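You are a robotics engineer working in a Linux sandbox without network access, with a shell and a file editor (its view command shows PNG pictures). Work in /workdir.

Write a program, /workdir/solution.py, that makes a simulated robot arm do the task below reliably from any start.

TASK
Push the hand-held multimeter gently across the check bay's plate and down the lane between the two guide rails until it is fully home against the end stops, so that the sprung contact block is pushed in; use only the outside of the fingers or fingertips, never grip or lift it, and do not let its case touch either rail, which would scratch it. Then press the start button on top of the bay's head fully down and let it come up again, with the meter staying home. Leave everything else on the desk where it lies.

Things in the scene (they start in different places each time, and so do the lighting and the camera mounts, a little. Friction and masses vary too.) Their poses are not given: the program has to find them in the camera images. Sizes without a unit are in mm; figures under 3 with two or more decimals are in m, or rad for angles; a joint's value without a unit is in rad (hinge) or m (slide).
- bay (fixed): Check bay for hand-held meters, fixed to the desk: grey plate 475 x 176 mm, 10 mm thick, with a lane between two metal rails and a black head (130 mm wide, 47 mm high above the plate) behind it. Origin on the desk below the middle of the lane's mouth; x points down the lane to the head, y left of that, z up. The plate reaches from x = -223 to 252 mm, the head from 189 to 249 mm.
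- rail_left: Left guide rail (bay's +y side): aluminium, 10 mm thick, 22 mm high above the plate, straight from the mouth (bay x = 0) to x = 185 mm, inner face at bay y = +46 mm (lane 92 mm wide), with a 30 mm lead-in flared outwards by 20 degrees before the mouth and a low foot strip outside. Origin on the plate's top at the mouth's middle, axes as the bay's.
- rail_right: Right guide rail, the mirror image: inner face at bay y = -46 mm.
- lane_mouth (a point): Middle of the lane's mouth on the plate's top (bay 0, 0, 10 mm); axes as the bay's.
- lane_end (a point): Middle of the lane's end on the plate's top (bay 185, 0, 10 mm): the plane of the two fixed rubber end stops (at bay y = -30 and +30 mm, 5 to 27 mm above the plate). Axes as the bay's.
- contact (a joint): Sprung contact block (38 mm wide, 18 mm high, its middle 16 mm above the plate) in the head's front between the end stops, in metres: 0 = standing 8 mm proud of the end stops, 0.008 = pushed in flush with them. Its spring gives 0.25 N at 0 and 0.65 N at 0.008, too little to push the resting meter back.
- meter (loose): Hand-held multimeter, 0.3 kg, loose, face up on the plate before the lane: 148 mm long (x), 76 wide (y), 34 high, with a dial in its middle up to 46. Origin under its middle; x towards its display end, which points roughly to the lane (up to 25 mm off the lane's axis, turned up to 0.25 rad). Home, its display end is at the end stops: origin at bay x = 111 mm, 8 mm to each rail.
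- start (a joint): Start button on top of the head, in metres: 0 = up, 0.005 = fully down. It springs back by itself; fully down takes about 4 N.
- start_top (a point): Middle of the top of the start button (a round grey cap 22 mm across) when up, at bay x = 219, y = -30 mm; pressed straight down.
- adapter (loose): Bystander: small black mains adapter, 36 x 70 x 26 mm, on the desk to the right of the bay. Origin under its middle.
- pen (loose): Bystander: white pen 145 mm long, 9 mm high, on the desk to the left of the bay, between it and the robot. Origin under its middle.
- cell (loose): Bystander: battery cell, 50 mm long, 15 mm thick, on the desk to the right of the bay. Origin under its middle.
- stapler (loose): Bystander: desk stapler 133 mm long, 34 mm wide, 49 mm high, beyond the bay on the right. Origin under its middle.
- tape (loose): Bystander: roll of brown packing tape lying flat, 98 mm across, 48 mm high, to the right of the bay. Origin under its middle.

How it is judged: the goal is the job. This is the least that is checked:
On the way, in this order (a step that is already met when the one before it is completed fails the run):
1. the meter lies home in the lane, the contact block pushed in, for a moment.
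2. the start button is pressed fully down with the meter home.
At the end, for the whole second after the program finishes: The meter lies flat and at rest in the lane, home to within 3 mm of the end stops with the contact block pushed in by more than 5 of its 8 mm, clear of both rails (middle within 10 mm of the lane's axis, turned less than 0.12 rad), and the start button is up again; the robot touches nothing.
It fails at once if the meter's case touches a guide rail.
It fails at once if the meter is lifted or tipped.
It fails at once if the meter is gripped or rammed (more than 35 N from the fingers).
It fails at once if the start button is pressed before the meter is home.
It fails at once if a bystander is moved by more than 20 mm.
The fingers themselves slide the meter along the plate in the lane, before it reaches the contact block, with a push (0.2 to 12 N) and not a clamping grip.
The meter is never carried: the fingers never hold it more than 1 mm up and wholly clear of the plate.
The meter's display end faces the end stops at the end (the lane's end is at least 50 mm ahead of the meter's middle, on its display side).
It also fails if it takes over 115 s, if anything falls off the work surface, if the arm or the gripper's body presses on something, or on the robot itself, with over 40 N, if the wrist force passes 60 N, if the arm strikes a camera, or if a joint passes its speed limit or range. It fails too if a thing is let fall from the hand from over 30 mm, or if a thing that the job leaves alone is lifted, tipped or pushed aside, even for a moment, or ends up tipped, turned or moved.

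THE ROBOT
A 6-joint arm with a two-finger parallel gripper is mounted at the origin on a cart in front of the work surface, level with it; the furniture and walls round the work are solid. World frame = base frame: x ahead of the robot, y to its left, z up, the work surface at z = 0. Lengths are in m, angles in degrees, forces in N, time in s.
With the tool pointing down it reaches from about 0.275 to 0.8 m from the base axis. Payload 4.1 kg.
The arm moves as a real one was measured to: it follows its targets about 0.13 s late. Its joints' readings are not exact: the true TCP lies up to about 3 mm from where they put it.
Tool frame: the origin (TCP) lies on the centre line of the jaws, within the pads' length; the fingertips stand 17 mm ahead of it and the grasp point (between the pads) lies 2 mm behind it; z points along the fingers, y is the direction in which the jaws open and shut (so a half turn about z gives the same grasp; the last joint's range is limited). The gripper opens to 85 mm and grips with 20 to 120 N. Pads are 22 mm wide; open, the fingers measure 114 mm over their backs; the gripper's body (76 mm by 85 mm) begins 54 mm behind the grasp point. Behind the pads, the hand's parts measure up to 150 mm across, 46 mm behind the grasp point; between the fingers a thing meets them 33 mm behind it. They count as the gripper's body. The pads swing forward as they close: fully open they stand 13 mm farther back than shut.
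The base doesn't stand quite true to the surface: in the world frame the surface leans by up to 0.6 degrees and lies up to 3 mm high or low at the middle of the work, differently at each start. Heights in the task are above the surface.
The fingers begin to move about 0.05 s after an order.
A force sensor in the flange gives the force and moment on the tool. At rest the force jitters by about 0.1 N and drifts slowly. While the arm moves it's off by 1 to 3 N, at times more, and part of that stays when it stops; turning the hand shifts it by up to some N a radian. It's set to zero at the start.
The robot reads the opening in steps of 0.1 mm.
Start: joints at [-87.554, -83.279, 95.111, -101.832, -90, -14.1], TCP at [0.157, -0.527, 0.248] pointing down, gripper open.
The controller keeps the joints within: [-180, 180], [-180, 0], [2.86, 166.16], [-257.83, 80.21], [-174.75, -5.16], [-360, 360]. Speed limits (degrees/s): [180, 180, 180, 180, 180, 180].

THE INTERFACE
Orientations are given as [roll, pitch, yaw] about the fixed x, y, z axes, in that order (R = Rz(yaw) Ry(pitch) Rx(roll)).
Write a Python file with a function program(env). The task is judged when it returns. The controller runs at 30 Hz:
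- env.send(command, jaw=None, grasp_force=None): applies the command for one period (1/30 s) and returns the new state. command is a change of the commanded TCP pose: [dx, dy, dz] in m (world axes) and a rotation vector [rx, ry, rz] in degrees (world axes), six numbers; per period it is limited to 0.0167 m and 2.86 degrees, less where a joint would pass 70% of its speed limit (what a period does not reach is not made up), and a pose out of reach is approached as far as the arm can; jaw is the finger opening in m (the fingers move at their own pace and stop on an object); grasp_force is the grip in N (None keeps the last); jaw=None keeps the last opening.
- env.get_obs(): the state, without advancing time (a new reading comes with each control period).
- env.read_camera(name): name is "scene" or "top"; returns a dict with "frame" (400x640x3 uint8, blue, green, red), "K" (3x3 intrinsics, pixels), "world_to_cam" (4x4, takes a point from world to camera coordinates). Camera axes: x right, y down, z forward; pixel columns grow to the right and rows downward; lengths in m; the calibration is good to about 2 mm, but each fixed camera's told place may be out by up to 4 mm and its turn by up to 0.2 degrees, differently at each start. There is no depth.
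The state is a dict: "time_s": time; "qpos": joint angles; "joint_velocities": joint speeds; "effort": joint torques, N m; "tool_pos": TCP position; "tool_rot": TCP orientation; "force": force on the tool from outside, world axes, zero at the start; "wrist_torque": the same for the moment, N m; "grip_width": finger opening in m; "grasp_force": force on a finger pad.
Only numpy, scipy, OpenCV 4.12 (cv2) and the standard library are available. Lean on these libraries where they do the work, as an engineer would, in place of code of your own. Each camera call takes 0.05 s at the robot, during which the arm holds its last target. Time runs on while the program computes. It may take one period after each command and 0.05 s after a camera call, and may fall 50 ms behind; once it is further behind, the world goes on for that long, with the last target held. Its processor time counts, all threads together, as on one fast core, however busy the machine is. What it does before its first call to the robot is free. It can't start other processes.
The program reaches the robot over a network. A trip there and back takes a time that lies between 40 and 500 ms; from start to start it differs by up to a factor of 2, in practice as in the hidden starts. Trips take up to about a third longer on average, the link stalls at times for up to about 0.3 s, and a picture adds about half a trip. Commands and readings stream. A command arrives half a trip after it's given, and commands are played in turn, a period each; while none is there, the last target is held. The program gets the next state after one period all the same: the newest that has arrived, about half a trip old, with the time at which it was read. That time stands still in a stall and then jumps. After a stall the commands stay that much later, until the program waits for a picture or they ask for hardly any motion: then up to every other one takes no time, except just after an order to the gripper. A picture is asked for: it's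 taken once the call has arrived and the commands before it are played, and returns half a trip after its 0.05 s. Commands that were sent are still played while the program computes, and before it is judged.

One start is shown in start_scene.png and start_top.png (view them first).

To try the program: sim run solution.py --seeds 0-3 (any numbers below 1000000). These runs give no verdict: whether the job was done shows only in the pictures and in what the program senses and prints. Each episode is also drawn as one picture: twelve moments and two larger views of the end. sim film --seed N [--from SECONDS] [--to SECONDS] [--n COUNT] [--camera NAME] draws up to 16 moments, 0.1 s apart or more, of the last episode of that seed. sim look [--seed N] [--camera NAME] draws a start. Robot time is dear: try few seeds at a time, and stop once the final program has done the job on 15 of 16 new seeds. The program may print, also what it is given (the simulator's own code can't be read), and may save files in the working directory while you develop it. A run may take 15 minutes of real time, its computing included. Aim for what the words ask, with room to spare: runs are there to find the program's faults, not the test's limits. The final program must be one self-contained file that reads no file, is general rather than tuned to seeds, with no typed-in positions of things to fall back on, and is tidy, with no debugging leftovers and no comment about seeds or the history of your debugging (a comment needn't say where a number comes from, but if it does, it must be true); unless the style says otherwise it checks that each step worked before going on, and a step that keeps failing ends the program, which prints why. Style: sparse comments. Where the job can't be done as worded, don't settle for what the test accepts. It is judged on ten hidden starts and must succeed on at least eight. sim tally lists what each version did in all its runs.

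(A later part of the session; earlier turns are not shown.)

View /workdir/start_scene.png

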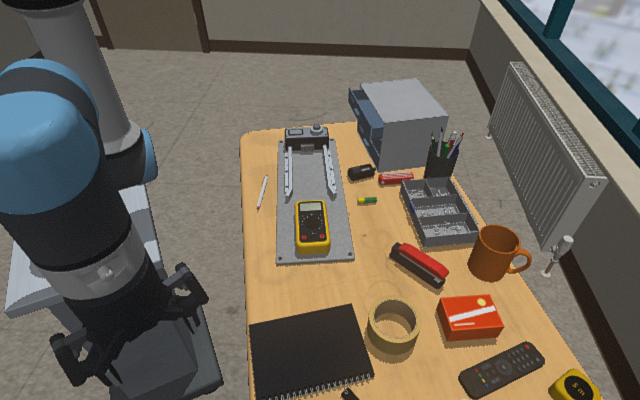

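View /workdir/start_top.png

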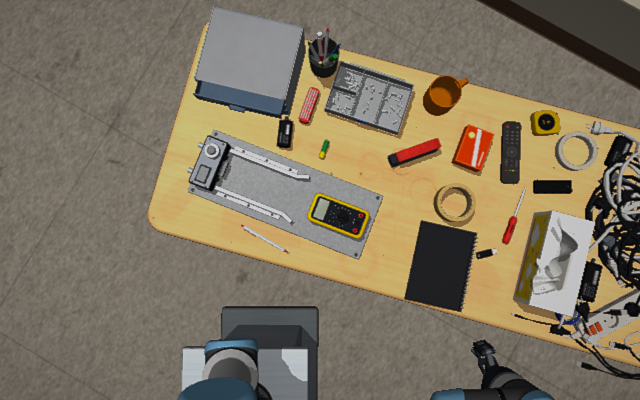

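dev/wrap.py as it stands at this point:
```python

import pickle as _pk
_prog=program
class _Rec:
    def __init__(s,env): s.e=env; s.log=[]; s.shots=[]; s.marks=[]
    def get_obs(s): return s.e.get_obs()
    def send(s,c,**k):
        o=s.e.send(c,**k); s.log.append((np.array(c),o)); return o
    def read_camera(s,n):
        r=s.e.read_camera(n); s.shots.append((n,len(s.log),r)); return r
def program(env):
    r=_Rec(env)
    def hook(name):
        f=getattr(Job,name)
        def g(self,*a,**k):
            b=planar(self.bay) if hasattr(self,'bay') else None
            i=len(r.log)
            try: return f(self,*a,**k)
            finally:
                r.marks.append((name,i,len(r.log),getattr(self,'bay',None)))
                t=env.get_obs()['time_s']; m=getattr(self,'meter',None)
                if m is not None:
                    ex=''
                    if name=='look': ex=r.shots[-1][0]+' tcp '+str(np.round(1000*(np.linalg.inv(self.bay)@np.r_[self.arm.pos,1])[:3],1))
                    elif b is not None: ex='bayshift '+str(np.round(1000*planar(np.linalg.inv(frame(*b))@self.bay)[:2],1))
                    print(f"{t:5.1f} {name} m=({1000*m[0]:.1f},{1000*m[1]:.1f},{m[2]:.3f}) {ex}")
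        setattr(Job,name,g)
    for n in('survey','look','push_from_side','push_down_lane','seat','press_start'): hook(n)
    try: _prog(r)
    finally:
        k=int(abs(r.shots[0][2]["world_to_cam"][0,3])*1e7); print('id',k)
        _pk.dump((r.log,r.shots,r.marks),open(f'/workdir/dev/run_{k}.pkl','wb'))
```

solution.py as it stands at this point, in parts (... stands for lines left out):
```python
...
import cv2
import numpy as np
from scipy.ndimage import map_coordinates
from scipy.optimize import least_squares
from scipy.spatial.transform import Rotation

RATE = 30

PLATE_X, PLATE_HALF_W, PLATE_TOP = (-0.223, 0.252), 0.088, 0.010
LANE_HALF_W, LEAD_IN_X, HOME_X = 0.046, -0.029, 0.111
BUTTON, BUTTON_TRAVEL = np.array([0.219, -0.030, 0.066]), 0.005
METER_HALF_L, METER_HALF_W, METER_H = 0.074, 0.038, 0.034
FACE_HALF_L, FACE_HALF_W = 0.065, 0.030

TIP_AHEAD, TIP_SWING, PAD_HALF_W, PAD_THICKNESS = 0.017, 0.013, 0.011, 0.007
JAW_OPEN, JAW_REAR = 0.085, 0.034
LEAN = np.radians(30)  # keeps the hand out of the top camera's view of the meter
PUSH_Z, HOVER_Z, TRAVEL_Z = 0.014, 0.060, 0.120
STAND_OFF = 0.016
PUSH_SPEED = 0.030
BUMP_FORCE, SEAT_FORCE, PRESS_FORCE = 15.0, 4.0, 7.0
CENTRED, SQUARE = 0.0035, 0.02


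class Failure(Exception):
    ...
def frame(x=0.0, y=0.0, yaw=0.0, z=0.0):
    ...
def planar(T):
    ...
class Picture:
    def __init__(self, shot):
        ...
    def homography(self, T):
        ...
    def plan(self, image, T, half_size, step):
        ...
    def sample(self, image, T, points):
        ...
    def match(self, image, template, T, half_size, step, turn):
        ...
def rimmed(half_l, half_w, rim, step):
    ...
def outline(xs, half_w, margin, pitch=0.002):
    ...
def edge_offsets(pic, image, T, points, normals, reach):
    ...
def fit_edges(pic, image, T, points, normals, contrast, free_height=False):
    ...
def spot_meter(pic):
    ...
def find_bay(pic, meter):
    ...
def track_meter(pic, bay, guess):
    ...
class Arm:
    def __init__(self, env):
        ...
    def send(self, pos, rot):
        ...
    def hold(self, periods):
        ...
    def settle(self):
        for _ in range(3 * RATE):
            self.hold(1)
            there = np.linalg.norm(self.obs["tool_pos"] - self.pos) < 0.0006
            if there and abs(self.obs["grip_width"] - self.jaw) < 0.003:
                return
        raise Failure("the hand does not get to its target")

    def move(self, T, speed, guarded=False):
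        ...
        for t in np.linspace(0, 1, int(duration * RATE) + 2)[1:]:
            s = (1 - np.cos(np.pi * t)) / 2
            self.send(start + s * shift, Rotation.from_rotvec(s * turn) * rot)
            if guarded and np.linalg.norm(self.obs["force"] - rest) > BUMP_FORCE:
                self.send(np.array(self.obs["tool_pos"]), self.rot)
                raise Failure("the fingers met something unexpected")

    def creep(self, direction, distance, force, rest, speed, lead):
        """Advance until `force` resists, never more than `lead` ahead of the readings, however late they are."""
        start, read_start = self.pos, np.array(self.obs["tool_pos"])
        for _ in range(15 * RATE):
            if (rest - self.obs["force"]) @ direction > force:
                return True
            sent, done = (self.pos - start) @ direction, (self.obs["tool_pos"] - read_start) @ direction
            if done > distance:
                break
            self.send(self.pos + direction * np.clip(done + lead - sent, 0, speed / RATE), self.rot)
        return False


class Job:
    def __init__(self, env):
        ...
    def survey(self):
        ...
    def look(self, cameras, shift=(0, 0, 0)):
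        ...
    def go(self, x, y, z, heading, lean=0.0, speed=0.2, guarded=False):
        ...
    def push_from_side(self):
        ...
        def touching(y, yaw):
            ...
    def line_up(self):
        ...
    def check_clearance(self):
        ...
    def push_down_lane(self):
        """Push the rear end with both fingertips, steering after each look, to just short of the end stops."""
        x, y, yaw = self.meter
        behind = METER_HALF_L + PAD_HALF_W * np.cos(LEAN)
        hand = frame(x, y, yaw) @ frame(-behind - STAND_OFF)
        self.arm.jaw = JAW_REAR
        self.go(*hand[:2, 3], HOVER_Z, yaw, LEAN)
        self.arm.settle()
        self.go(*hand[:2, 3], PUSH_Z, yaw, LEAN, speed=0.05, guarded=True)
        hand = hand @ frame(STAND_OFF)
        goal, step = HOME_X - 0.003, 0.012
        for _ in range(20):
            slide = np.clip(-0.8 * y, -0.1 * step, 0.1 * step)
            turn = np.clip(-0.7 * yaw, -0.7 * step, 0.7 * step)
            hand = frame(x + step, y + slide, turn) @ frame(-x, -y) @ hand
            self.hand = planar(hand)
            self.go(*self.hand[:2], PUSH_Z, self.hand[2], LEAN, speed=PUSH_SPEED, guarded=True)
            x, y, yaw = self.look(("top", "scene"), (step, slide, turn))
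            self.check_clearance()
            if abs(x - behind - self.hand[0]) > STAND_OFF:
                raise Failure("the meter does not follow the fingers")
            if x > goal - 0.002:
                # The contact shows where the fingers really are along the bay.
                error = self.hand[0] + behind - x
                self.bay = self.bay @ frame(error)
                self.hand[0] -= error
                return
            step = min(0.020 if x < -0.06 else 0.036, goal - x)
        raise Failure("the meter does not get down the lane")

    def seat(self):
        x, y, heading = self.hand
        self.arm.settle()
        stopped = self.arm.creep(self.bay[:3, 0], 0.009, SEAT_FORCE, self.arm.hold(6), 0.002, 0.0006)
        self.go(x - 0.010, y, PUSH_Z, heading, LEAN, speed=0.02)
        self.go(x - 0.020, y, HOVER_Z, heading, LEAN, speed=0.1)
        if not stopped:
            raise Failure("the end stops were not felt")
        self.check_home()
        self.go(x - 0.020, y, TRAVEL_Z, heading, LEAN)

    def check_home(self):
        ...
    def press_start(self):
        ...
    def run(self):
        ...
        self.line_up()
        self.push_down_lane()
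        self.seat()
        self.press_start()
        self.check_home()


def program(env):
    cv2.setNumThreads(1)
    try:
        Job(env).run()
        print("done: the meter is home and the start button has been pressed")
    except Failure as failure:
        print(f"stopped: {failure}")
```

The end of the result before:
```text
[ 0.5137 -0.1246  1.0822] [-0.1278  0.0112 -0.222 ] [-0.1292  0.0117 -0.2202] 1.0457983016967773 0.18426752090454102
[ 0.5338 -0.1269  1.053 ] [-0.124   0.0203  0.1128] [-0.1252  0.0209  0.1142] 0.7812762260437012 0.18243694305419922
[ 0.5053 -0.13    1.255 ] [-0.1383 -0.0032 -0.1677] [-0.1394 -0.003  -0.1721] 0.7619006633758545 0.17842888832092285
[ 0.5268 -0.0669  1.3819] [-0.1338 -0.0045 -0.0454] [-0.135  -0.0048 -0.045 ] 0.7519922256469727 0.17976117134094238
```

```bash
cd /workdir; sed -i 's/0.014, 0.060, 0.120/0.014, 0.070, 0.120/' solution.py; cat solution.py dev/wrap.py > dev/run.py; time sim run dev/run.py --seeds 2; ls pics
```

```text
seed 2: ran (50.96 s, 0.55 s of it while the program computed)
  peaks (forces smoothed over 0.04 s; joint_speed as a share of its limit): {'wrist_N': 14.08, 'joint_speed': 0.26}
  printed:
      0.9 survey m=(-127.8,11.2,-0.222) 
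      5.9 look m=(-129.3,11.8,-0.220) scene tcp [-127.8  -48.8   18. ]
      7.2 look m=(-135.8,25.8,-0.080) scene tcp [-127.8  -27.    18. ]
      8.0 look m=(-138.3,30.5,-0.023) scene tcp [-127.8  -19.1   18. ]
      8.9 look m=(-138.9,32.0,-0.008) scene tcp [-127.8  -16.8   18. ]
      9.6 push_from_side m=(-138.9,32.0,-0.008) bayshift [0.  0.6]
     14.1 look m=(-138.9,4.0,-0.006) scene tcp [-138.9   52.5   18. ]
     14.9 look m=(-138.8,0.1,-0.009) scene tcp [-138.9   48.5   18. ]
     15.7 push_from_side m=(-138.8,0.1,-0.009) bayshift [ 0. -1.]
     20.8 look m=(-128.2,-0.9,-0.009) top tcp [-217.8    0.3   26.9]
     22.1 look m=(-108.1,-0.5,-0.005) top tcp [-197.8    0.4   26.9]
     23.3 look m=(-88.2,0.0,0.002) top tcp [-177.8    0.5   26.9]
     24.6 look m=(-68.3,-0.1,-0.003) top tcp [-157.8    0.6   26.9]
     25.8 look m=(-48.2,-0.0,0.002) top tcp [-137.8    0.5   26.9]
     27.6 look m=(-12.3,-0.2,-0.000) top tcp [-101.8    0.7   26.9]
     29.4 look m=(23.8,-0.1,0.000) top tcp [-65.8   0.8  26.9]
     31.3 look m=(60.0,-0.2,-0.003) top tcp [-29.8   0.9  26.9]
     33.1 look m=(96.2,-0.2,0.000) top tcp [ 6.2  0.9 26.9]
     34.0 look m=(107.9,-0.2,-0.001) top tcp [17.9  1.1 26.9]
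     34.0 push_down_lane m=(107.9,-0.2,-0.001) bayshift [1.1 0. ]
     38.8 look m=(111.3,-0.2,-0.001) top tcp [-3.1  1.1 82.9]
     39.1 seat m=(111.3,-0.2,-0.001) bayshift [0. 0.]
     48.6 press_start m=(111.3,-0.2,-0.001) bayshift [0. 0.]
     49.5 look m=(111.6,0.2,0.000) scene tcp [219. -30. 137.]
    done: the meter is home and the start button has been pressed
    id 1795868
seed 2 drawn, picture: /workdir/pics/film_5_2.png
1 run
film_5_2.png
look_1.png

real	2m19.832s
user	0m0.031s
sys	0m0.012s
```

View /workdir/pics/film_5_2.png

```bash
cd /workdir; python3 -c "import matplotlib; print(matplotlib.__version__)"; cat > dev/f.py <<'E'
import pickle,sys,numpy as np,cv2
log,shots,marks=pickle.load(open(f'dev/run_{sys.argv[1]}.pkl','rb'))
pos0=log[0][1]['tool_pos']; cmd=pos0+np.cumsum([c[:3] for c,o in log],0)
for name,i,j,bay in marks:
    if name in sys.argv[2:]:
        print(name); Bi=np.linalg.inv(bay)
        for k in range(i,j,3):
            o=log[k][1]
            print(f"{o['time_s']:.2f}",(1000*(Bi@np.r_[cmd[k],1])[:3]).round(2),(1000*(Bi@np.r_[o['tool_pos'],1])[:3]).round(2),(Bi[:3,:3]@o['force']).round(1),round(o['grip_width'],4),round(o['grasp_force'],1))
ims=[]
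for n,i,s in shots:
    f=s['frame']; ims.append(cv2.resize(f[110:330,170:450] if n=='top' else f[80:300,170:450],None,fx=1.4,fy=1.4))
while len(ims)%5: ims.append(ims[0]*0)
cv2.imwrite('dev/t.png',np.vstack([np.hstack(ims[k:k+5]) for k in range(0,len(ims),5)]))
E
python3 dev/f.py 1795868 seat press_start
```

View /workdir/dev/t.png

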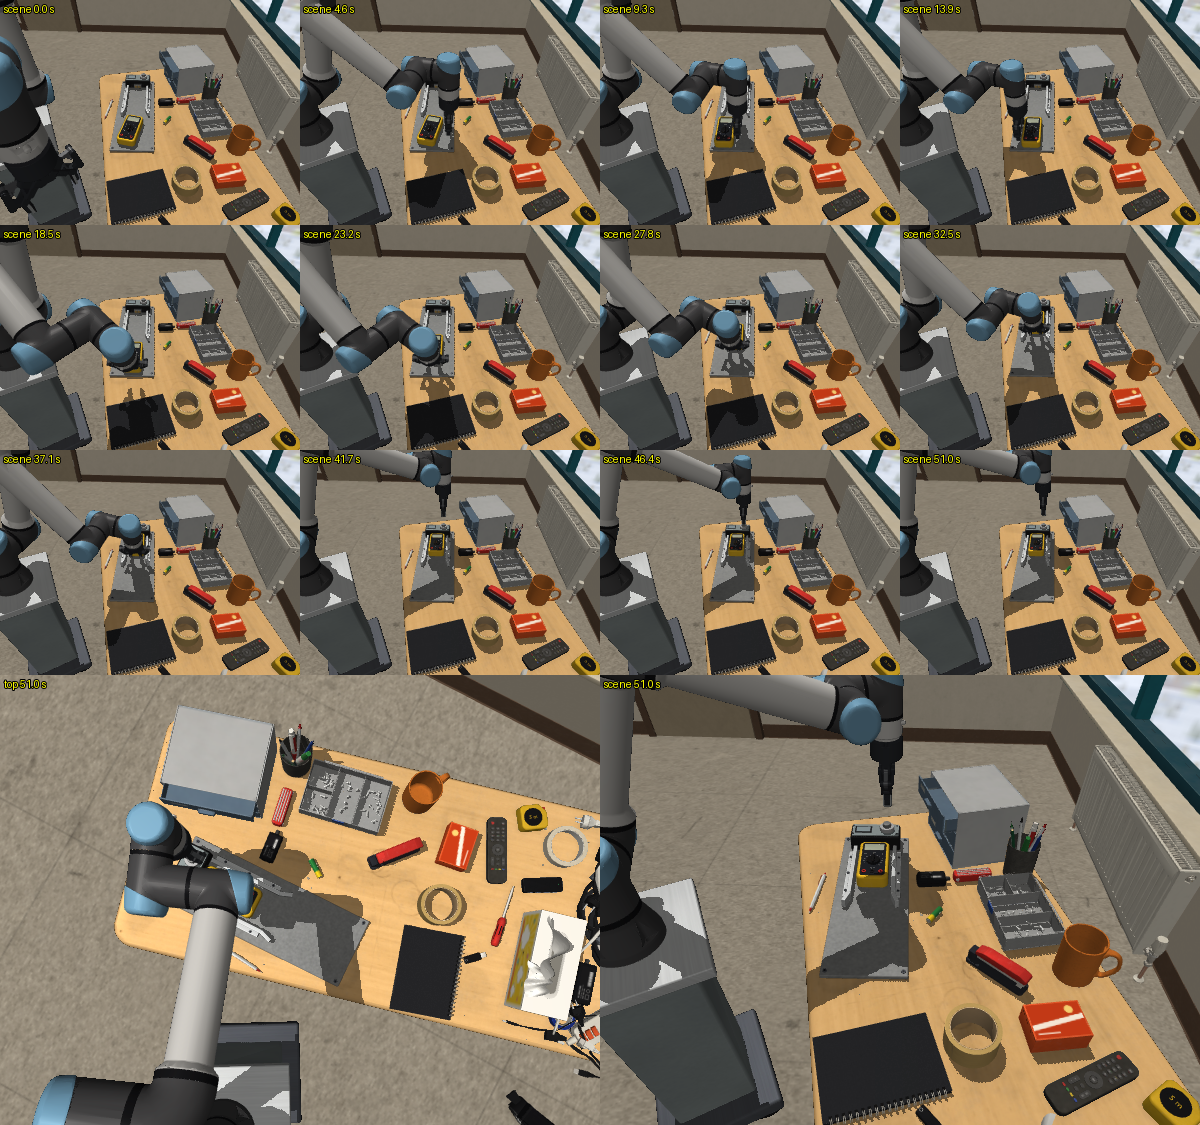

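```text
seat
34.07 [16.87  1.08 26.93] [16.76  0.96 27.01] [-3.6  0.1  1.2] 0.034 0.8
34.16 [16.87  1.08 26.93] [16.76  0.97 27.01] [-3.5  0.   0.3] 0.034 0.8
34.24 [16.87  1.08 26.93] [16.76  0.97 27.01] [-3.6 -0.3  0.6] 0.034 0.8
34.36 [17.07  1.08 26.93] [16.77  0.97 27.01] [-3.6 -0.2  0.8] 0.034 0.8
34.47 [17.27  1.08 26.93] [16.75  0.96 27.01] [-3.3 -0.2  0.8] 0.034 0.8
34.47 [17.47  1.08 26.93] [16.75  0.96 27.01] [-3.3 -0.2  0.8] 0.034 0.8
34.65 [17.6   1.08 26.93] [16.94  0.96 27.02] [-3.6  0.   0.4] 0.034 0.8
34.77 [17.74  1.08 26.93] [17.09  0.95 27.02] [-3.4  0.3  0.3] 0.034 0.8
34.85 [17.93  1.08 26.93] [17.25  0.96 27.01] [-3.8  0.2  0.7] 0.034 0.8
34.96 [18.1   1.08 26.93] [17.44  0.96 27.01] [-3.7  0.3  0.4] 0.034 0.8
35.07 [18.28  1.08 26.93] [17.63  0.95 27.02] [-3.9  0.3  0.5] 0.034 0.8
35.17 [18.44  1.08 26.93] [17.78  0.96 27.01] [-3.8  0.5  0.4] 0.034 0.8
35.27 [18.54  1.08 26.93] [17.96  0.96 27.01] [-3.7 -0.   0.9] 0.034 0.8
35.36 [18.74  1.08 26.93] [18.13  0.95 27.02] [-3.6  0.3  0.6] 0.034 0.8
35.44 [18.94  1.08 26.93] [18.27  0.96 27.01] [-3.9 -0.1  0.8] 0.034 0.8
35.57 [19.08  1.08 26.93] [18.42  0.96 27.01] [-4.   0.3  0.2] 0.034 0.8
35.66 [19.26  1.08 26.93] [18.61  0.95 27.02] [-3.7  0.1  0.4] 0.034 0.8
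35.77 [19.46  1.08 26.93] [18.82  0.95 27.02] [-3.1 -0.5  0.3] 0.034 0.8
35.84 [19.6   1.08 26.93] [18.94  0.95 27.02] [-3.2 -0.4  0.6] 0.034 0.8
35.97 [19.79  1.08 26.93] [19.15  0.96 27.02] [-3.4 -0.5  0.8] 0.034 0.9
36.02 [19.91  1.08 26.93] [19.25  0.94 27.02] [-2.8 -0.3  1.2] 0.034 0.9
36.15 [20.09  1.08 26.93] [19.46  0.95 27.02] [-3.3  0.1  0.7] 0.034 0.9
36.26 [20.29  1.08 26.93] [19.65  0.95 27.02] [-3.5  0.6  1. ] 0.034 0.9
36.36 [20.43  1.08 26.93] [19.78  0.95 27.02] [-3.8  0.4  0.8] 0.034 0.9
36.44 [20.57  1.08 26.93] [19.91  0.95 27.02] [-4.1  0.8  0.9] 0.034 0.9
36.55 [20.76  1.08 26.93] [20.11  0.94 27.03] [-3.8  0.2  1. ] 0.034 0.9
36.66 [20.9   1.08 26.93] [20.22  0.94 27.02] [-5.3  0.9  1.4] 0.034 1.6
36.76 [20.98  1.08 26.93] [20.28  0.92 27.02] [-6.2  1.2  2.1] 0.034 2.1
36.87 [21.05  1.08 26.93] [20.37  0.9  27.02] [-7.6  1.1  2.2] 0.034 2.9
36.97 [20.41  1.08 26.93] [20.41  0.88 27.02] [-8.5  1.9  3.3] 0.034 3.3
37.05 [18.6   1.08 26.93] [20.44  0.88 27.02] [-9.1  2.   3.6] 0.034 3.7
37.13 [15.96  1.08 26.93] [20.43  0.87 27.02] [-9.   1.7  3.7] 0.034 3.7
37.27 [12.95  1.08 26.93] [19.92  0.95 27.03] [-1.2 -0.3 -0.5] 0.034 0.1
37.36 [10.13  1.08 26.93] [18.53  1.08 26.93] [-0.1  0.6  0.1] 0.034 0.0
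37.46 [ 8.    1.08 26.93] [16.24  1.08 26.92] [-1.5  0.4 -0.7] 0.034 0.0
37.56 [ 6.95  1.08 26.93] [13.96  1.08 26.92] [-1.   0.7 -0.2] 0.034 0.0
37.59 [ 6.57  1.08 28.62] [13.07  1.08 26.93] [-1.8 -0.8  0.2] 0.034 0.0
37.59 [ 5.09  1.08 36.93] [13.07  1.08 26.93] [-1.8 -0.8  0.2] 0.034 0.0
37.87 [ 2.74  1.08 50.06] [ 7.54  1.07 26.92] [-1.3 -0.5 -0.2] 0.034 0.0
37.97 [ 0.16  1.08 64.5 ] [ 7.18  1.08 26.94] [-0.7  0.1 -0.1] 0.034 0.0
38.05 [-1.96  1.08 76.38] [ 6.81  1.18 27.86] [-0.9 -0.2 -1.2] 0.034 0.0
38.15 [-3.05  1.08 82.5 ] [ 5.74  1.25 33.29] [-0.4  0.2 -1.5] 0.034 0.0
38.27 [-3.13  1.08 82.93] [ 3.43  1.14 46.12] [-3.6  0.9 -1.5] 0.034 0.0
38.37 [-3.13  1.08 82.93] [ 0.98  0.98 59.79] [-0.2  0.  -0.3] 0.034 0.0
38.85 [-3.13  1.08 84.83] [-3.13  1.05 82.91] [-0.8  0.4 -1.1] 0.034 0.0
38.97 [ -3.13   1.08 107.93] [-3.12  1.08 82.92] [-0.8  0.7 -0.8] 0.034 0.0
39.06 [ -3.13   1.08 131.02] [-3.11  1.13 82.98] [-1.1  0.7 -1.4] 0.034 0.0
press_start
39.13 [ -2.98   1.06 132.93] [-3.09  1.39 86.02] [-0.5 -0.5 -3.5] 0.034 0.0
39.19 [ -0.85   0.76 132.97] [-3.09  1.44 94.48] [-1.1  0.8 -3.1] 0.034 0.0
39.33 [3.7900e+00 1.1000e-01 1.3305e+02] [ -3.19   0.57 123.91] [-2.5 -0.7  0.6] 0.0334 0.0
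39.42 [ 10.83  -0.87 133.18] [ -2.76   0.63 130.7 ] [-2.   0.4 -0.3] 0.0219 0.0
39.53 [ 20.11  -2.17 133.35] [ -0.95   0.69 132.67] [-1.1  0.3 -1.7] 0.0044 0.0
39.62 [ 31.42  -3.75 133.56] [  2.2    0.3  132.94] [-2.3  0.4 -0.8] 0.0 0.0
39.72 [ 44.49  -5.58 133.8 ] [  7.56  -0.44 133.08] [-2.6 -0.  -1.6] 0.0 0.0
39.83 [ 59.02  -7.62 134.07] [ 17.25  -1.82 133.24] [-1.4 -0.5 -0.9] 0.0 0.0
39.93 [ 74.69  -9.81 134.36] [ 27.84  -3.32 133.46] [-2.4  1.4 -0.5] 0.0 0.0
40.00 [ 91.12 -12.11 134.66] [ 35.95  -4.48 133.61] [-2.2  0.8 -0.1] 0.0 0.0
40.12 [107.93 -14.46 134.97] [ 53.05  -6.9  133.92] [-2.4 -0.1 -0.2] 0.0 0.0
40.23 [124.75 -16.81 135.28] [ 68.19  -9.04 134.19] [-1.7 -0.6  0.1] 0.0 0.0
40.33 [141.18 -19.11 135.58] [ 85.62 -11.49 134.51] [-1.7 -0.5 -1.4] 0.0 0.0
40.38 [156.84 -21.3  135.86] [ 93.9  -12.66 134.66] [-0.3 -0.4 -1.6] 0.0 0.0
40.51 [171.38 -23.34 136.13] [114.85 -15.6  135.05] [-2.   0.6 -0.3] 0.0 0.0
40.62 [184.45 -25.16 136.37] [134.21 -18.29 135.4 ] [ 0.7 -0.2  0.7] 0.0 0.0
40.73 [195.76 -26.75 136.58] [150.17 -20.51 135.69] [ 0.5 -0.1  0.3] 0.0 0.0
40.83 [205.04 -28.04 136.75] [165.16 -22.57 135.96] [ 0.  -1.1  0.7] 0.0 0.0
40.93 [212.08 -29.03 136.88] [179.92 -24.59 136.23] [ 1.9 -1.  -1.3] 0.0 0.0
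41.03 [216.72 -29.68 136.96] [191.8  -26.22 136.47] [-0.9  0.8 -0.7] 0.0 0.0
41.12 [218.85 -29.98 137.  ] [200.24 -27.37 136.61] [ 0.7  0.2 -1. ] 0.0 0.0
41.22 [218.99 -30.   136.17] [208.4  -28.47 136.8 ] [-0.3  0.5  1.4] 0.0 0.0
41.33 [218.99 -30.   131.96] [214.97 -29.35 136.89] [ 1.3  0.4 -0.2] 0.0 0.0
41.43 [218.99 -30.   124.86] [217.93 -29.75 136.95] [ 0.7  0.1 -0. ] 0.0 0.0
41.52 [218.99 -30.   116.04] [218.81 -29.94 136.43] [-0.1 -1.  -0.1] 0.0 0.0
41.63 [218.99 -30.   106.97] [219.02 -30.05 133.07] [ 0.4 -0.9 -0.2] 0.0 0.0
41.73 [218.99 -30.    99.15] [219.03 -30.07 127.56] [0.3 1.2 1.3] 0.0 0.0
41.83 [218.99 -30.    93.87] [219.03 -30.06 118.81] [-0.1  0.6 -0.6] 0.0 0.0
41.93 [218.99 -30.    92.01] [219.01 -30.03 109.95] [1.8 0.9 0.6] 0.0 0.0
42.03 [218.99 -30.    92.01] [218.99 -29.98 101.83] [ 1.   0.4 -0.3] 0.0 0.0
42.13 [218.99 -30.    92.01] [218.98 -29.96  95.85] [ 0.2  0.6 -0.1] 0.0 0.0
42.23 [218.99 -30.    92.01] [218.96 -29.92  92.98] [ 0.5 -0.   0.1] 0.0 0.0
42.33 [218.99 -30.    92.01] [218.98 -29.96  92.15] [0.4 0.3 1.4] 0.0 0.0
42.43 [218.99 -30.    92.01] [218.99 -29.98  92.02] [ 0.7 -0.1  1.5] 0.0 0.0
42.52 [218.99 -30.    92.01] [219.   -29.99  92.02] [ 0.6 -0.3  1.3] 0.0 0.0
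42.62 [218.99 -30.    91.61] [218.99 -30.    92.  ] [0.5 0.1 1. ] 0.0 0.0
42.73 [218.99 -30.    91.21] [218.99 -30.    92.  ] [0.7 0.1 1.4] 0.0 0.0
42.83 [218.99 -30.    90.96] [219.   -30.    91.91] [ 0.5 -0.1  1.1] 0.0 0.0
42.93 [218.99 -30.    90.74] [219.   -30.    91.61] [-0.1  0.4  0.7] 0.0 0.0
43.02 [218.99 -30.    90.42] [218.99 -29.99  91.26] [0.3 0.2 1.1] 0.0 0.0
43.12 [218.99 -30.    90.06] [218.99 -29.99  90.99] [0.3 0.5 1.1] 0.0 0.0
43.23 [218.99 -30.    89.88] [218.99 -30.    90.74] [ 0.4 -0.1  0.3] 0.0 0.0
43.32 [218.99 -30.    89.53] [218.99 -30.    90.48] [0.  0.  0.5] 0.0 0.0
43.43 [218.99 -30.    89.22] [218.99 -29.99  90.1 ] [ 0.6 -0.2  0.4] 0.0 0.0
43.52 [218.99 -30.    88.98] [219.   -30.    89.91] [0.7 0.5 1. ] 0.0 0.0
43.63 [218.99 -30.    88.74] [218.99 -30.    89.56] [ 1.  -0.2  0.8] 0.0 0.0
43.73 [218.99 -30.    88.35] [218.99 -30.    89.27] [1.  0.2 0.9] 0.0 0.0
43.80 [218.99 -30.    88.12] [218.99 -29.99  89.07] [1.2 0.  0.8] 0.0 0.0
43.80 [218.99 -30.    88.06] [218.99 -29.99  89.07] [1.2 0.  0.8] 0.0 0.0
44.03 [218.99 -30.    87.93] [218.99 -29.99  88.45] [ 0.7 -0.1  0.7] 0.0 0.0
44.12 [218.99 -30.    87.53] [218.99 -30.    88.36] [ 0.6 -0.4  0.4] 0.0 0.0
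44.23 [218.99 -30.    87.2 ] [218.99 -29.99  88.14] [ 0.7 -0.  -0.5] 0.0 0.0
44.32 [218.99 -30.    87.07] [219. -30.  88.] [0.5 0.2 0.5] 0.0 0.0
44.43 [218.99 -30.    86.72] [219.   -30.    87.62] [0.5 0.5 0.3] 0.0 0.0
44.53 [218.99 -30.    86.4 ] [218.99 -30.    87.29] [0.1 0.3 0.5] 0.0 0.0
44.63 [218.99 -30.    86.1 ] [219.   -29.99  87.03] [1.1 0.4 0.3] 0.0 0.0
44.73 [218.99 -30.    85.82] [218.99 -30.    86.7 ] [1.2 0.4 0.4] 0.0 0.0
44.82 [218.99 -30.    85.53] [219.01 -30.01  86.47] [0.4 1.2 1.8] 0.0 0.5
44.89 [218.99 -30.    85.35] [219.01 -30.01  86.3 ] [0.5 1.6 2. ] -0.0 0.6
45.02 [218.99 -30.    85.03] [219.01 -30.01  85.96] [0.5 1.2 1.4] -0.0 0.7
45.13 [218.99 -30.    84.8 ] [219.01 -30.01  85.68] [1.1 1.2 1.9] -0.0 0.7
45.23 [218.99 -30.    84.51] [219.02 -30.01  85.44] [0.2 1.6 2.4] -0.0 0.8
45.33 [218.99 -30.    84.23] [219.02 -30.01  85.16] [0.4 1.8 2.3] -0.0 0.9
45.43 [218.99 -30.    84.03] [219.02 -30.01  84.9 ] [0.6 1.6 2.3] -0.0 0.9
45.49 [218.99 -30.    83.75] [219.03 -30.01  84.76] [0.6 1.4 2. ] -0.0 1.0
45.63 [218.99 -30.    83.61] [219.03 -30.01  84.41] [0.3 1.2 2.8] -0.0 1.1
45.73 [218.99 -30.    83.27] [219.03 -30.01  84.24] [-0.   0.8  2.1] -0.0 1.1
45.83 [218.99 -30.    83.12] [219.03 -30.01  84.05] [0.4 1.3 2.2] -0.0 1.2
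45.93 [218.99 -30.    82.85] [219.03 -30.02  83.77] [0.5 1.6 2.7] -0.0 1.3
46.03 [218.99 -30.    82.56] [219.03 -30.02  83.51] [0.1 1.2 3. ] -0.0 1.3
46.12 [218.99 -30.    82.38] [219.03 -30.01  83.32] [0.1 1.5 2.9] -0.0 1.4
46.23 [218.99 -30.    82.16] [219.04 -30.02  83.11] [0.8 1.4 2.9] -0.0 1.4
46.32 [218.99 -30.    81.87] [219.04 -30.01  82.84] [0.3 1.1 2.7] -0.0 1.5
46.43 [218.99 -30.    81.72] [219.04 -30.02  82.6 ] [-0.1  1.7  3.4] -0.0 1.6
46.53 [218.99 -30.    81.49] [219.05 -30.02  82.38] [0.4 1.1 3.2] -0.0 1.6
46.62 [218.99 -30.    81.22] [219.04 -30.02  82.17] [0.4 2.1 2.9] -0.0 1.7
46.73 [218.99 -30.    81.01] [219.05 -30.03  81.95] [0.6 2.  3.4] -0.0 1.8
46.82 [218.99 -30.    80.83] [219.04 -30.02  81.77] [0.3 2.2 3.4] -0.0 1.8
46.93 [218.99 -30.    80.63] [219.06 -30.02  81.52] [0.4 1.2 3.9] -0.0 1.9
47.03 [218.99 -30.    80.4 ] [219.06 -30.03  81.39] [-0.6  2.9  6. ] -0.0 3.0
47.12 [218.99 -30.    80.36] [219.07 -30.04  81.34] [-0.8  4.   7.8] 0.0 3.9
47.23 [218.99 -30.    80.33] [219.08 -30.07  81.27] [-1.2  5.1 10.3] 0.0 5.1
47.31 [218.99 -30.    80.33] [219.09 -30.08  81.24] [-1.3  5.5 11.4] 0.0 5.8
47.43 [218.99 -30.    80.33] [219.1  -30.07  81.21] [-1.8  5.9 12.7] 0.0 6.1
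47.52 [218.99 -30.    80.42] [219.1  -30.08  81.21] [-2.6  6.2 12.5] 0.0 6.2
47.63 [218.99 -30.    81.7 ] [219.1  -30.08  81.21] [-2.3  5.8 12.5] 0.0 6.2
47.73 [218.99 -30.    84.17] [219.1  -30.08  81.21] [-1.8  6.2 12.4] 0.0 6.2
47.83 [218.99 -30.    87.18] [219.09 -30.05  81.31] [-1.9  4.6  9.8] 0.0 4.7
47.92 [218.99 -30.    89.92] [219.04 -29.98  81.9 ] [0.8 2.  3.6] -0.0 1.8
48.03 [218.99 -30.    91.65] [219.03 -29.99  84.03] [-0.1  1.4  2.1] -0.0 1.2
48.12 [218.99 -30.    92.57] [219.   -29.98  85.99] [0.4 0.2 0.9] -0.0 0.6
48.23 [218.99 -30.   100.48] [219.   -30.    88.81] [ 0.6 -0.2 -0.8] 0.0 0.0
48.31 [218.99 -30.   114.51] [219.   -30.03  90.61] [ 1.2  0.2 -0.7] 0.0 0.0
48.42 [218.99 -30.   128.53] [218.98 -29.97  92.11] [ 1.3 -0.7 -0.8] 0.0 0.0
48.52 [218.99 -30.   136.44] [218.92 -29.83  96.92] [ 0.5 -0.2 -1. ] 0.0 0.0
Traceback (most recent call last):
  File "<string>", line 1, in <module>
    import matplotlib; print(matplotlib.__version__)
    ^^^^^^^^^^^^^^^^^
ModuleNotFoundError: No module named 'matplotlib'
```

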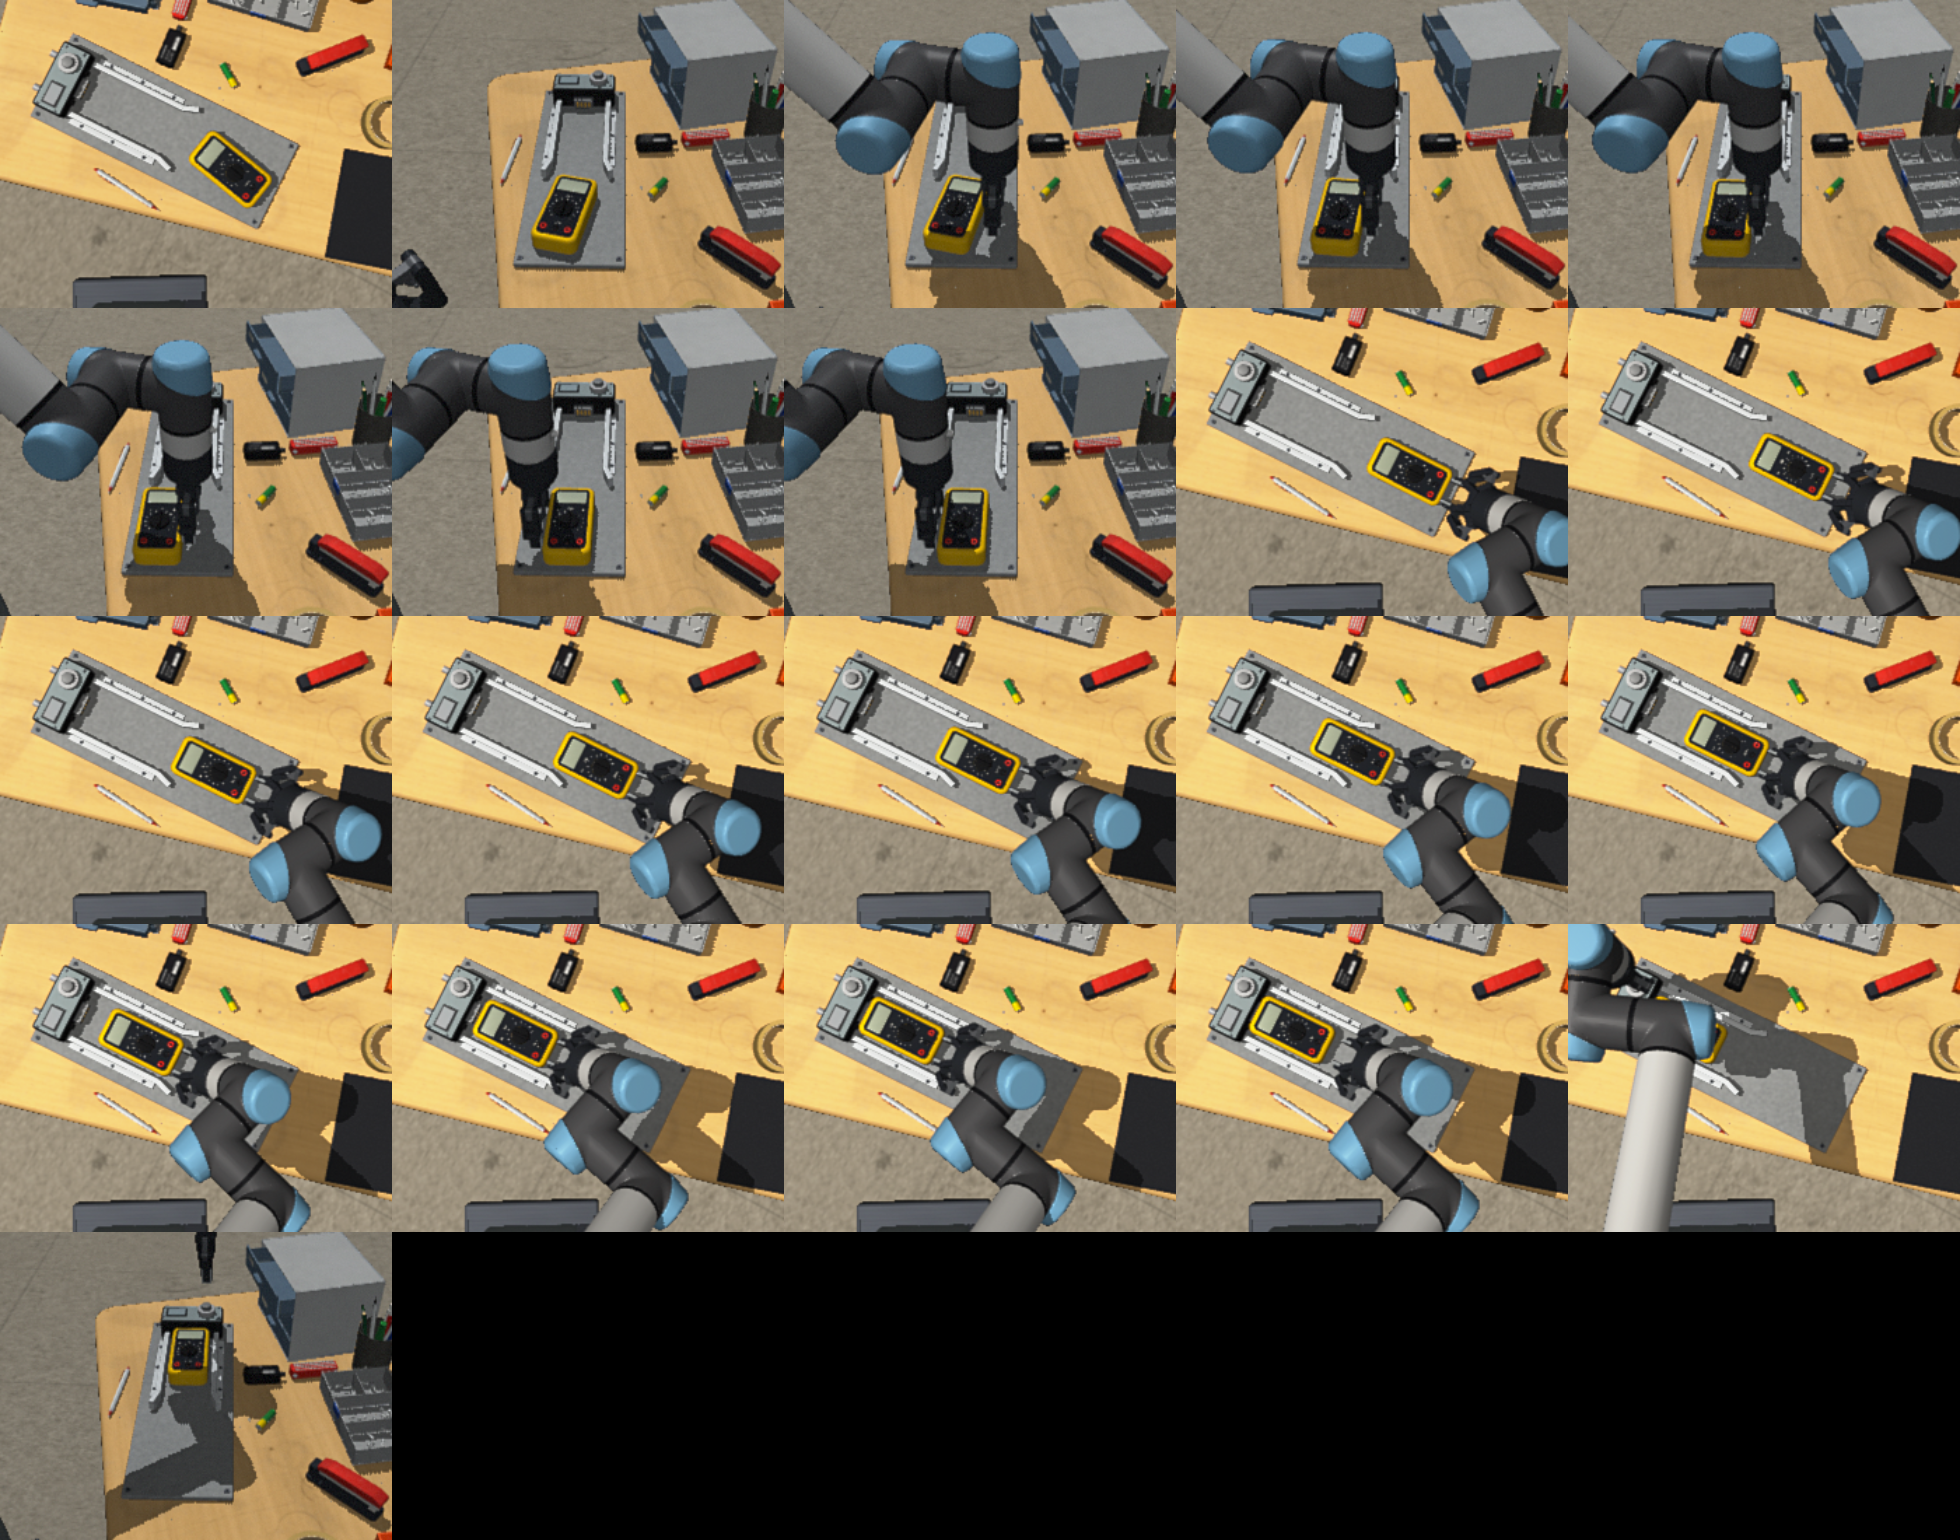

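```bash
cd /workdir; python3 - <<'E'
s=open('solution.py').read()
a=s.index("    def seat(self):"); b=s.index("def program(env)")
s=s[:a]+'''    def is_home(self, cameras):
        x, _, _ = self.look(cameras)
        self.check_clearance()
        return abs(x - HOME_X) < 0.0025

    def seat(self):
        x, y, heading = self.hand
        for _ in range(3):
            self.arm.settle()
            stopped = self.arm.creep(self.bay[:3, 0], 0.009, SEAT_FORCE, 0.002, 0.0006)
            self.go(x - 0.002, y, PUSH_Z, heading, LEAN, speed=0.02)
            if self.is_home(("top", "scene")) and stopped:
                break
            self.go(x, y, PUSH_Z, heading, LEAN, speed=0.02)
        else:
            raise Failure("the meter does not go home against the end stops")
        self.go(x - 0.012, y, PUSH_Z, heading, LEAN, speed=0.03)
        self.go(x - 0.020, y, TRAVEL_Z, heading, LEAN, speed=0.1)

    def press_start(self):
        x, y, top = BUTTON
        heading, above = np.pi / 2, top + 0.008
        self.arm.jaw = 0.0
        self.go(x, y, TRAVEL_Z, heading)
        self.go(x, y, above, heading, speed=0.05, guarded=True)
        for _ in range(2):
            self.arm.settle()
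            start = self.arm.pos[2]
            bottomed = self.arm.creep(np.array([0, 0, -1.0]), 0.022, PRESS_FORCE, 0.004, 0.001)
            self.arm.hold(10)
            bottom = above + self.arm.obs["tool_pos"][2] - start
            # Part of the way up the button still pushes on the fingers; the rigid head would not.
            lift = []
            for z in (bottom + 0.0015, max(above, bottom + BUTTON_TRAVEL + 0.002)):
                self.go(x, y, z, heading, speed=0.01)
                self.arm.settle()
                lift.append(self.arm.hold(10)[2])
            if bottomed and lift[0] - lift[1] > 1.0:
                self.go(x, y, TRAVEL_Z, heading, speed=0.1)
                return
            above = z
        raise Failure("the start button was not felt to go down and come up")

    def run(self):
        self.survey()
        self.line_up()
        self.push_down_lane()
        self.seat()
        self.press_start()
        if not self.is_home(("scene", "top")):
            raise Failure("the meter has not stayed home")


'''+s[b:]
s=s.replace("def creep(self, direction, distance, force, rest, speed, lead):","def creep(self, direction, distance, force, speed, lead):")
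s=s.replace("""        start, read_start = self.pos""","""        rest = self.hold(8)
        start, read_start = self.pos""")
s=s.replace("range(15 * RATE)","range(25 * RATE)").replace("self.pos) < 0.0006","self.pos) < 0.001")
s=s.replace("-0.030, 0.066]","-0.030, 0.068]").replace("HOME_X - 0.003,","HOME_X - 0.004,")
open('solution.py','w').write(s)
w=open('dev/wrap.py').read()
w=w.replace("    try: _prog(r)","""    _c=Arm.creep
    def cr(self,d,*a):
        i=len(r.log); ok=_c(self,d,*a); O=[o for c,o in r.log[i:]]
        p=np.array([o['tool_pos']@d for o in O]); g=np.array([o['grasp_force'] for o in O]); k=np.argmax(g>0.1)
        print(f"   creep {ok} {len(O)/30:.1f}s dist {1000*(p[-1]-p[0]):.1f} since pad touch {1000*(p[-1]-p[k]):.1f} z {1000*O[-1]['tool_pos'][2]:.1f}"); return ok
    Arm.creep=cr
    try: _prog(r)""")
open('dev/wrap.py','w').write(w)
E
cat solution.py dev/wrap.py > dev/run.py; time sim run dev/run.py --seeds 4-7
```

```text
seed 4: ran (47.78 s, 0.18 s of it while the program computed)
  peaks (forces smoothed over 0.04 s; joint_speed as a share of its limit): {'wrist_N': 14.12, 'joint_speed': 0.28}
  printed:
      0.9 survey m=(-129.7,22.7,-0.141) 
      6.7 look m=(-125.5,6.6,-0.007) scene tcp [-129.7   52.5   18. ]
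      7.6 look m=(-125.5,-0.3,-0.010) scene tcp [-129.7   45.9   18. ]
      8.4 push_from_side m=(-125.5,-0.3,-0.010) bayshift [-0.  -3.3]
     13.6 look m=(-110.3,-0.5,-0.011) top tcp [-2.045e+02  2.000e-01  2.690e+01]
     15.0 look m=(-90.4,-0.2,-0.007) top tcp [-1.845e+02 -1.000e-01  2.690e+01]
     16.4 look m=(-70.2,-0.1,0.003) top tcp [-164.5   -0.4   26.9]
     17.8 look m=(-50.2,-0.0,-0.002) top tcp [-144.5   -0.2   26.9]
     19.6 look m=(-14.1,-0.3,0.002) top tcp [-108.5   -0.3   26.9]
     21.5 look m=(21.9,-0.1,-0.001) top tcp [-72.5   0.2  26.9]
     23.4 look m=(58.2,-0.2,0.002) top tcp [-36.5   0.2  26.9]
     25.3 look m=(94.1,-0.1,-0.001) top tcp [-0.5  0.4 26.9]
     26.4 look m=(107.0,-0.2,-0.001) top tcp [12.4  0.5 26.9]
     26.4 push_down_lane m=(107.0,-0.2,-0.001) bayshift [-3.6  0. ]
       creep True 4.4s dist 4.9 since pad touch 4.9 z 36.9
     31.9 look m=(111.4,-0.3,0.002) top tcp [14.   0.5 26.9]
     33.3 seat m=(111.4,-0.3,0.002) bayshift [-0.  0.]
       creep True 5.8s dist 11.5 since pad touch 5.1 z 92.1
     45.7 press_start m=(111.4,-0.3,0.002) bayshift [-0.  0.]
     46.4 look m=(113.6,-0.5,-0.001) scene tcp [219. -30. 137.]
    stopped: the meter has not stayed home
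    id 1880282
seed 5: ran (50.38 s, 0.28 s of it while the program computed)
  peaks (forces smoothed over 0.04 s; joint_speed as a share of its limit): {'wrist_N': 13.15, 'joint_speed': 0.27}
  printed:
      0.7 survey m=(-139.2,-6.2,-0.227) 
      6.3 look m=(-145.3,3.2,-0.135) scene tcp [-139.2  -52.5   18. ]
      7.3 look m=(-149.5,11.3,-0.038) scene tcp [-139.2  -39.1   18. ]
      8.1 look m=(-150.7,13.5,-0.011) scene tcp [-139.2  -35.4   18. ]
      8.9 push_from_side m=(-150.7,13.5,-0.011) bayshift [0.  0.7]
     12.5 look m=(-150.6,3.6,-0.008) scene tcp [-150.7   52.5   18. ]
     13.3 look m=(-150.7,0.0,-0.007) scene tcp [-150.7   48.9   18. ]
     14.1 push_from_side m=(-150.7,0.0,-0.007) bayshift [ 0.  -0.4]
     19.1 look m=(-138.7,-0.5,-0.011) top tcp [-2.297e+02  2.000e-01  2.690e+01]
     20.2 look m=(-118.7,-0.3,-0.004) top tcp [-2.097e+02 -1.000e-01  2.690e+01]
     21.4 look m=(-98.7,-0.1,0.000) top tcp [-1.897e+02 -1.000e-01  2.690e+01]
     22.6 look m=(-78.5,-0.1,0.001) top tcp [-169.7   -0.    26.9]
     23.9 look m=(-58.6,-0.1,0.000) top tcp [-1.497e+02  1.000e-01  2.690e+01]
     25.6 look m=(-22.4,-0.2,-0.001) top tcp [-113.7    0.2   26.9]
     27.3 look m=(13.6,-0.2,-0.001) top tcp [-77.7   0.2  26.9]
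     29.0 look m=(49.7,-0.2,0.001) top tcp [-41.7   0.4  26.9]
     30.8 look m=(85.9,-0.2,0.001) top tcp [-5.7  0.6 26.9]
     32.0 look m=(107.0,-0.1,-0.001) top tcp [15.4  0.8 26.9]
     32.0 push_down_lane m=(107.0,-0.1,-0.001) bayshift [-0.6  0. ]
       creep True 3.2s dist 4.4 since pad touch 4.4 z 37.0
     36.1 look m=(111.2,-0.2,-0.000) top tcp [14.   0.8 26.9]
     37.5 seat m=(111.2,-0.2,-0.000) bayshift [ 0. -0.]
       creep True 4.6s dist 11.8 since pad touch 5.2 z 91.8
     48.4 press_start m=(111.2,-0.2,-0.000) bayshift [ 0. -0.]
     49.0 look m=(112.0,0.2,0.000) scene tcp [219. -30. 137.]
    done: the meter is home and the start button has been pressed
    id 1884139
seed 6: ran (48.97 s, 0.26 s of it while the program computed)
  peaks (forces smoothed over 0.04 s; joint_speed as a share of its limit): {'wrist_N': 14.32, 'joint_speed': 0.27}
  printed:
      0.6 survey m=(-120.2,6.3,-0.086) 
      5.8 look m=(-121.0,6.5,-0.085) scene tcp [-120.2  -46.9   18. ]
      6.6 look m=(-122.9,10.5,-0.037) scene tcp [-120.2  -38.5   18. ]
      7.4 look m=(-124.0,12.8,-0.011) scene tcp [-120.2  -34.8   18. ]
      8.2 push_from_side m=(-124.0,12.8,-0.011) bayshift [0. 2.]
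     11.8 look m=(-123.8,3.8,-0.007) scene tcp [-124.    52.5   18. ]
     12.7 look m=(-123.9,-0.3,-0.006) scene tcp [-124.    48.7   18. ]
     13.5 push_from_side m=(-123.9,-0.3,-0.006) bayshift [-0.  -0.3]
     18.6 look m=(-108.8,-0.5,-0.008) top tcp [-2.029e+02  1.000e-01  2.690e+01]
     19.8 look m=(-88.7,-0.2,-0.003) top tcp [-182.9   -0.    26.9]
     21.0 look m=(-68.9,-0.1,0.000) top tcp [-1.629e+02 -1.000e-01  2.690e+01]
     22.2 look m=(-48.5,-0.1,-0.000) top tcp [-1.429e+02 -1.000e-01  2.690e+01]
     24.0 look m=(-12.3,-0.1,-0.001) top tcp [-106.9   -0.    26.9]
     25.7 look m=(23.8,-0.1,0.001) top tcp [-70.9  -0.   26.9]
     27.5 look m=(59.9,-0.1,-0.001) top tcp [-34.9   0.1  26.9]
     29.2 look m=(96.1,-0.1,0.001) top tcp [ 1.1  0.2 26.9]
     30.1 look m=(106.9,-0.1,-0.000) top tcp [12.1  0.3 26.9]
     30.1 push_down_lane m=(106.9,-0.1,-0.000) bayshift [-3.8  0. ]
       creep True 3.5s dist 5.0 since pad touch 5.0 z 36.8
     34.6 look m=(111.7,-0.1,0.001) top tcp [13.9  0.3 26.9]
     36.0 seat m=(111.7,-0.1,0.001) bayshift [ 0. -0.]
       creep True 4.6s dist 11.2 since pad touch 5.1 z 92.3
     47.0 press_start m=(111.7,-0.1,0.001) bayshift [ 0. -0.]
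     47.5 look m=(114.4,-0.0,0.001) scene tcp [219. -30. 137.]
    stopped: the meter has not stayed home
    id 2170698
seed 7: ran (42.53 s, 0.23 s of it while the program computed)
  peaks (forces smoothed over 0.04 s; joint_speed as a share of its limit): {'wrist_N': 8.52, 'joint_speed': 0.26}
  printed:
      0.8 survey m=(-134.5,18.7,0.160) 
      6.7 look m=(-143.3,2.9,-0.004) scene tcp [-134.5   52.5   18. ]
      7.5 look m=(-143.4,-0.0,-0.007) scene tcp [-134.5   49.6   18. ]
      8.3 push_from_side m=(-143.4,-0.0,-0.007) bayshift [0.  0.2]
     13.4 look m=(-133.6,-0.5,-0.011) top tcp [-2.223e+02  2.000e-01  2.690e+01]
     14.7 look m=(-113.4,-0.2,-0.003) top tcp [-2.023e+02 -1.000e-01  2.690e+01]
     16.0 look m=(-93.5,-0.1,-0.001) top tcp [-1.823e+02 -1.000e-01  2.690e+01]
     17.3 look m=(-73.4,-0.1,0.000) top tcp [-162.3   -0.    26.9]
     18.6 look m=(-53.4,-0.1,0.000) top tcp [-1.423e+02  1.000e-01  2.690e+01]
     20.4 look m=(-17.3,-0.2,0.000) top tcp [-1.063e+02  1.000e-01  2.690e+01]
     22.2 look m=(18.8,-0.1,0.000) top tcp [-70.3   0.3  26.9]
     24.1 look m=(54.9,-0.1,-0.001) top tcp [-34.3   0.4  26.9]
     25.9 look m=(91.1,-0.1,0.001) top tcp [ 1.7  0.5 26.9]
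     27.0 look m=(106.9,-0.1,-0.001) top tcp [17.6  0.6 26.9]
     27.0 push_down_lane m=(106.9,-0.1,-0.001) bayshift [1.6 0. ]
       creep True 3.3s dist 4.0 since pad touch 4.0 z 37.0
     31.3 look m=(108.0,-0.2,-0.001) top tcp [14.   0.6 26.9]
       creep True 3.3s dist 4.2 since pad touch 2.9 z 36.9
     36.0 look m=(108.1,-0.2,-0.001) top tcp [14.   0.6 26.9]
       creep True 3.3s dist 4.5 since pad touch 2.9 z 36.9
     40.7 look m=(108.2,-0.2,-0.001) top tcp [14.   0.6 26.9]
     41.0 seat m=(108.2,-0.2,-0.001) bayshift [0. 0.]
    stopped: the meter does not go home against the end stops
    id 2110281
seed 4 drawn, picture: /workdir/pics/film_9_4.png
seed 5 drawn, picture: /workdir/pics/film_9_5.png
seed 6 drawn, picture: /workdir/pics/film_9_6.png
seed 7 drawn, picture: /workdir/pics/film_9_7.png
4 run

real	2m51.612s
user	0m0.076s
sys	0m0.020s
```

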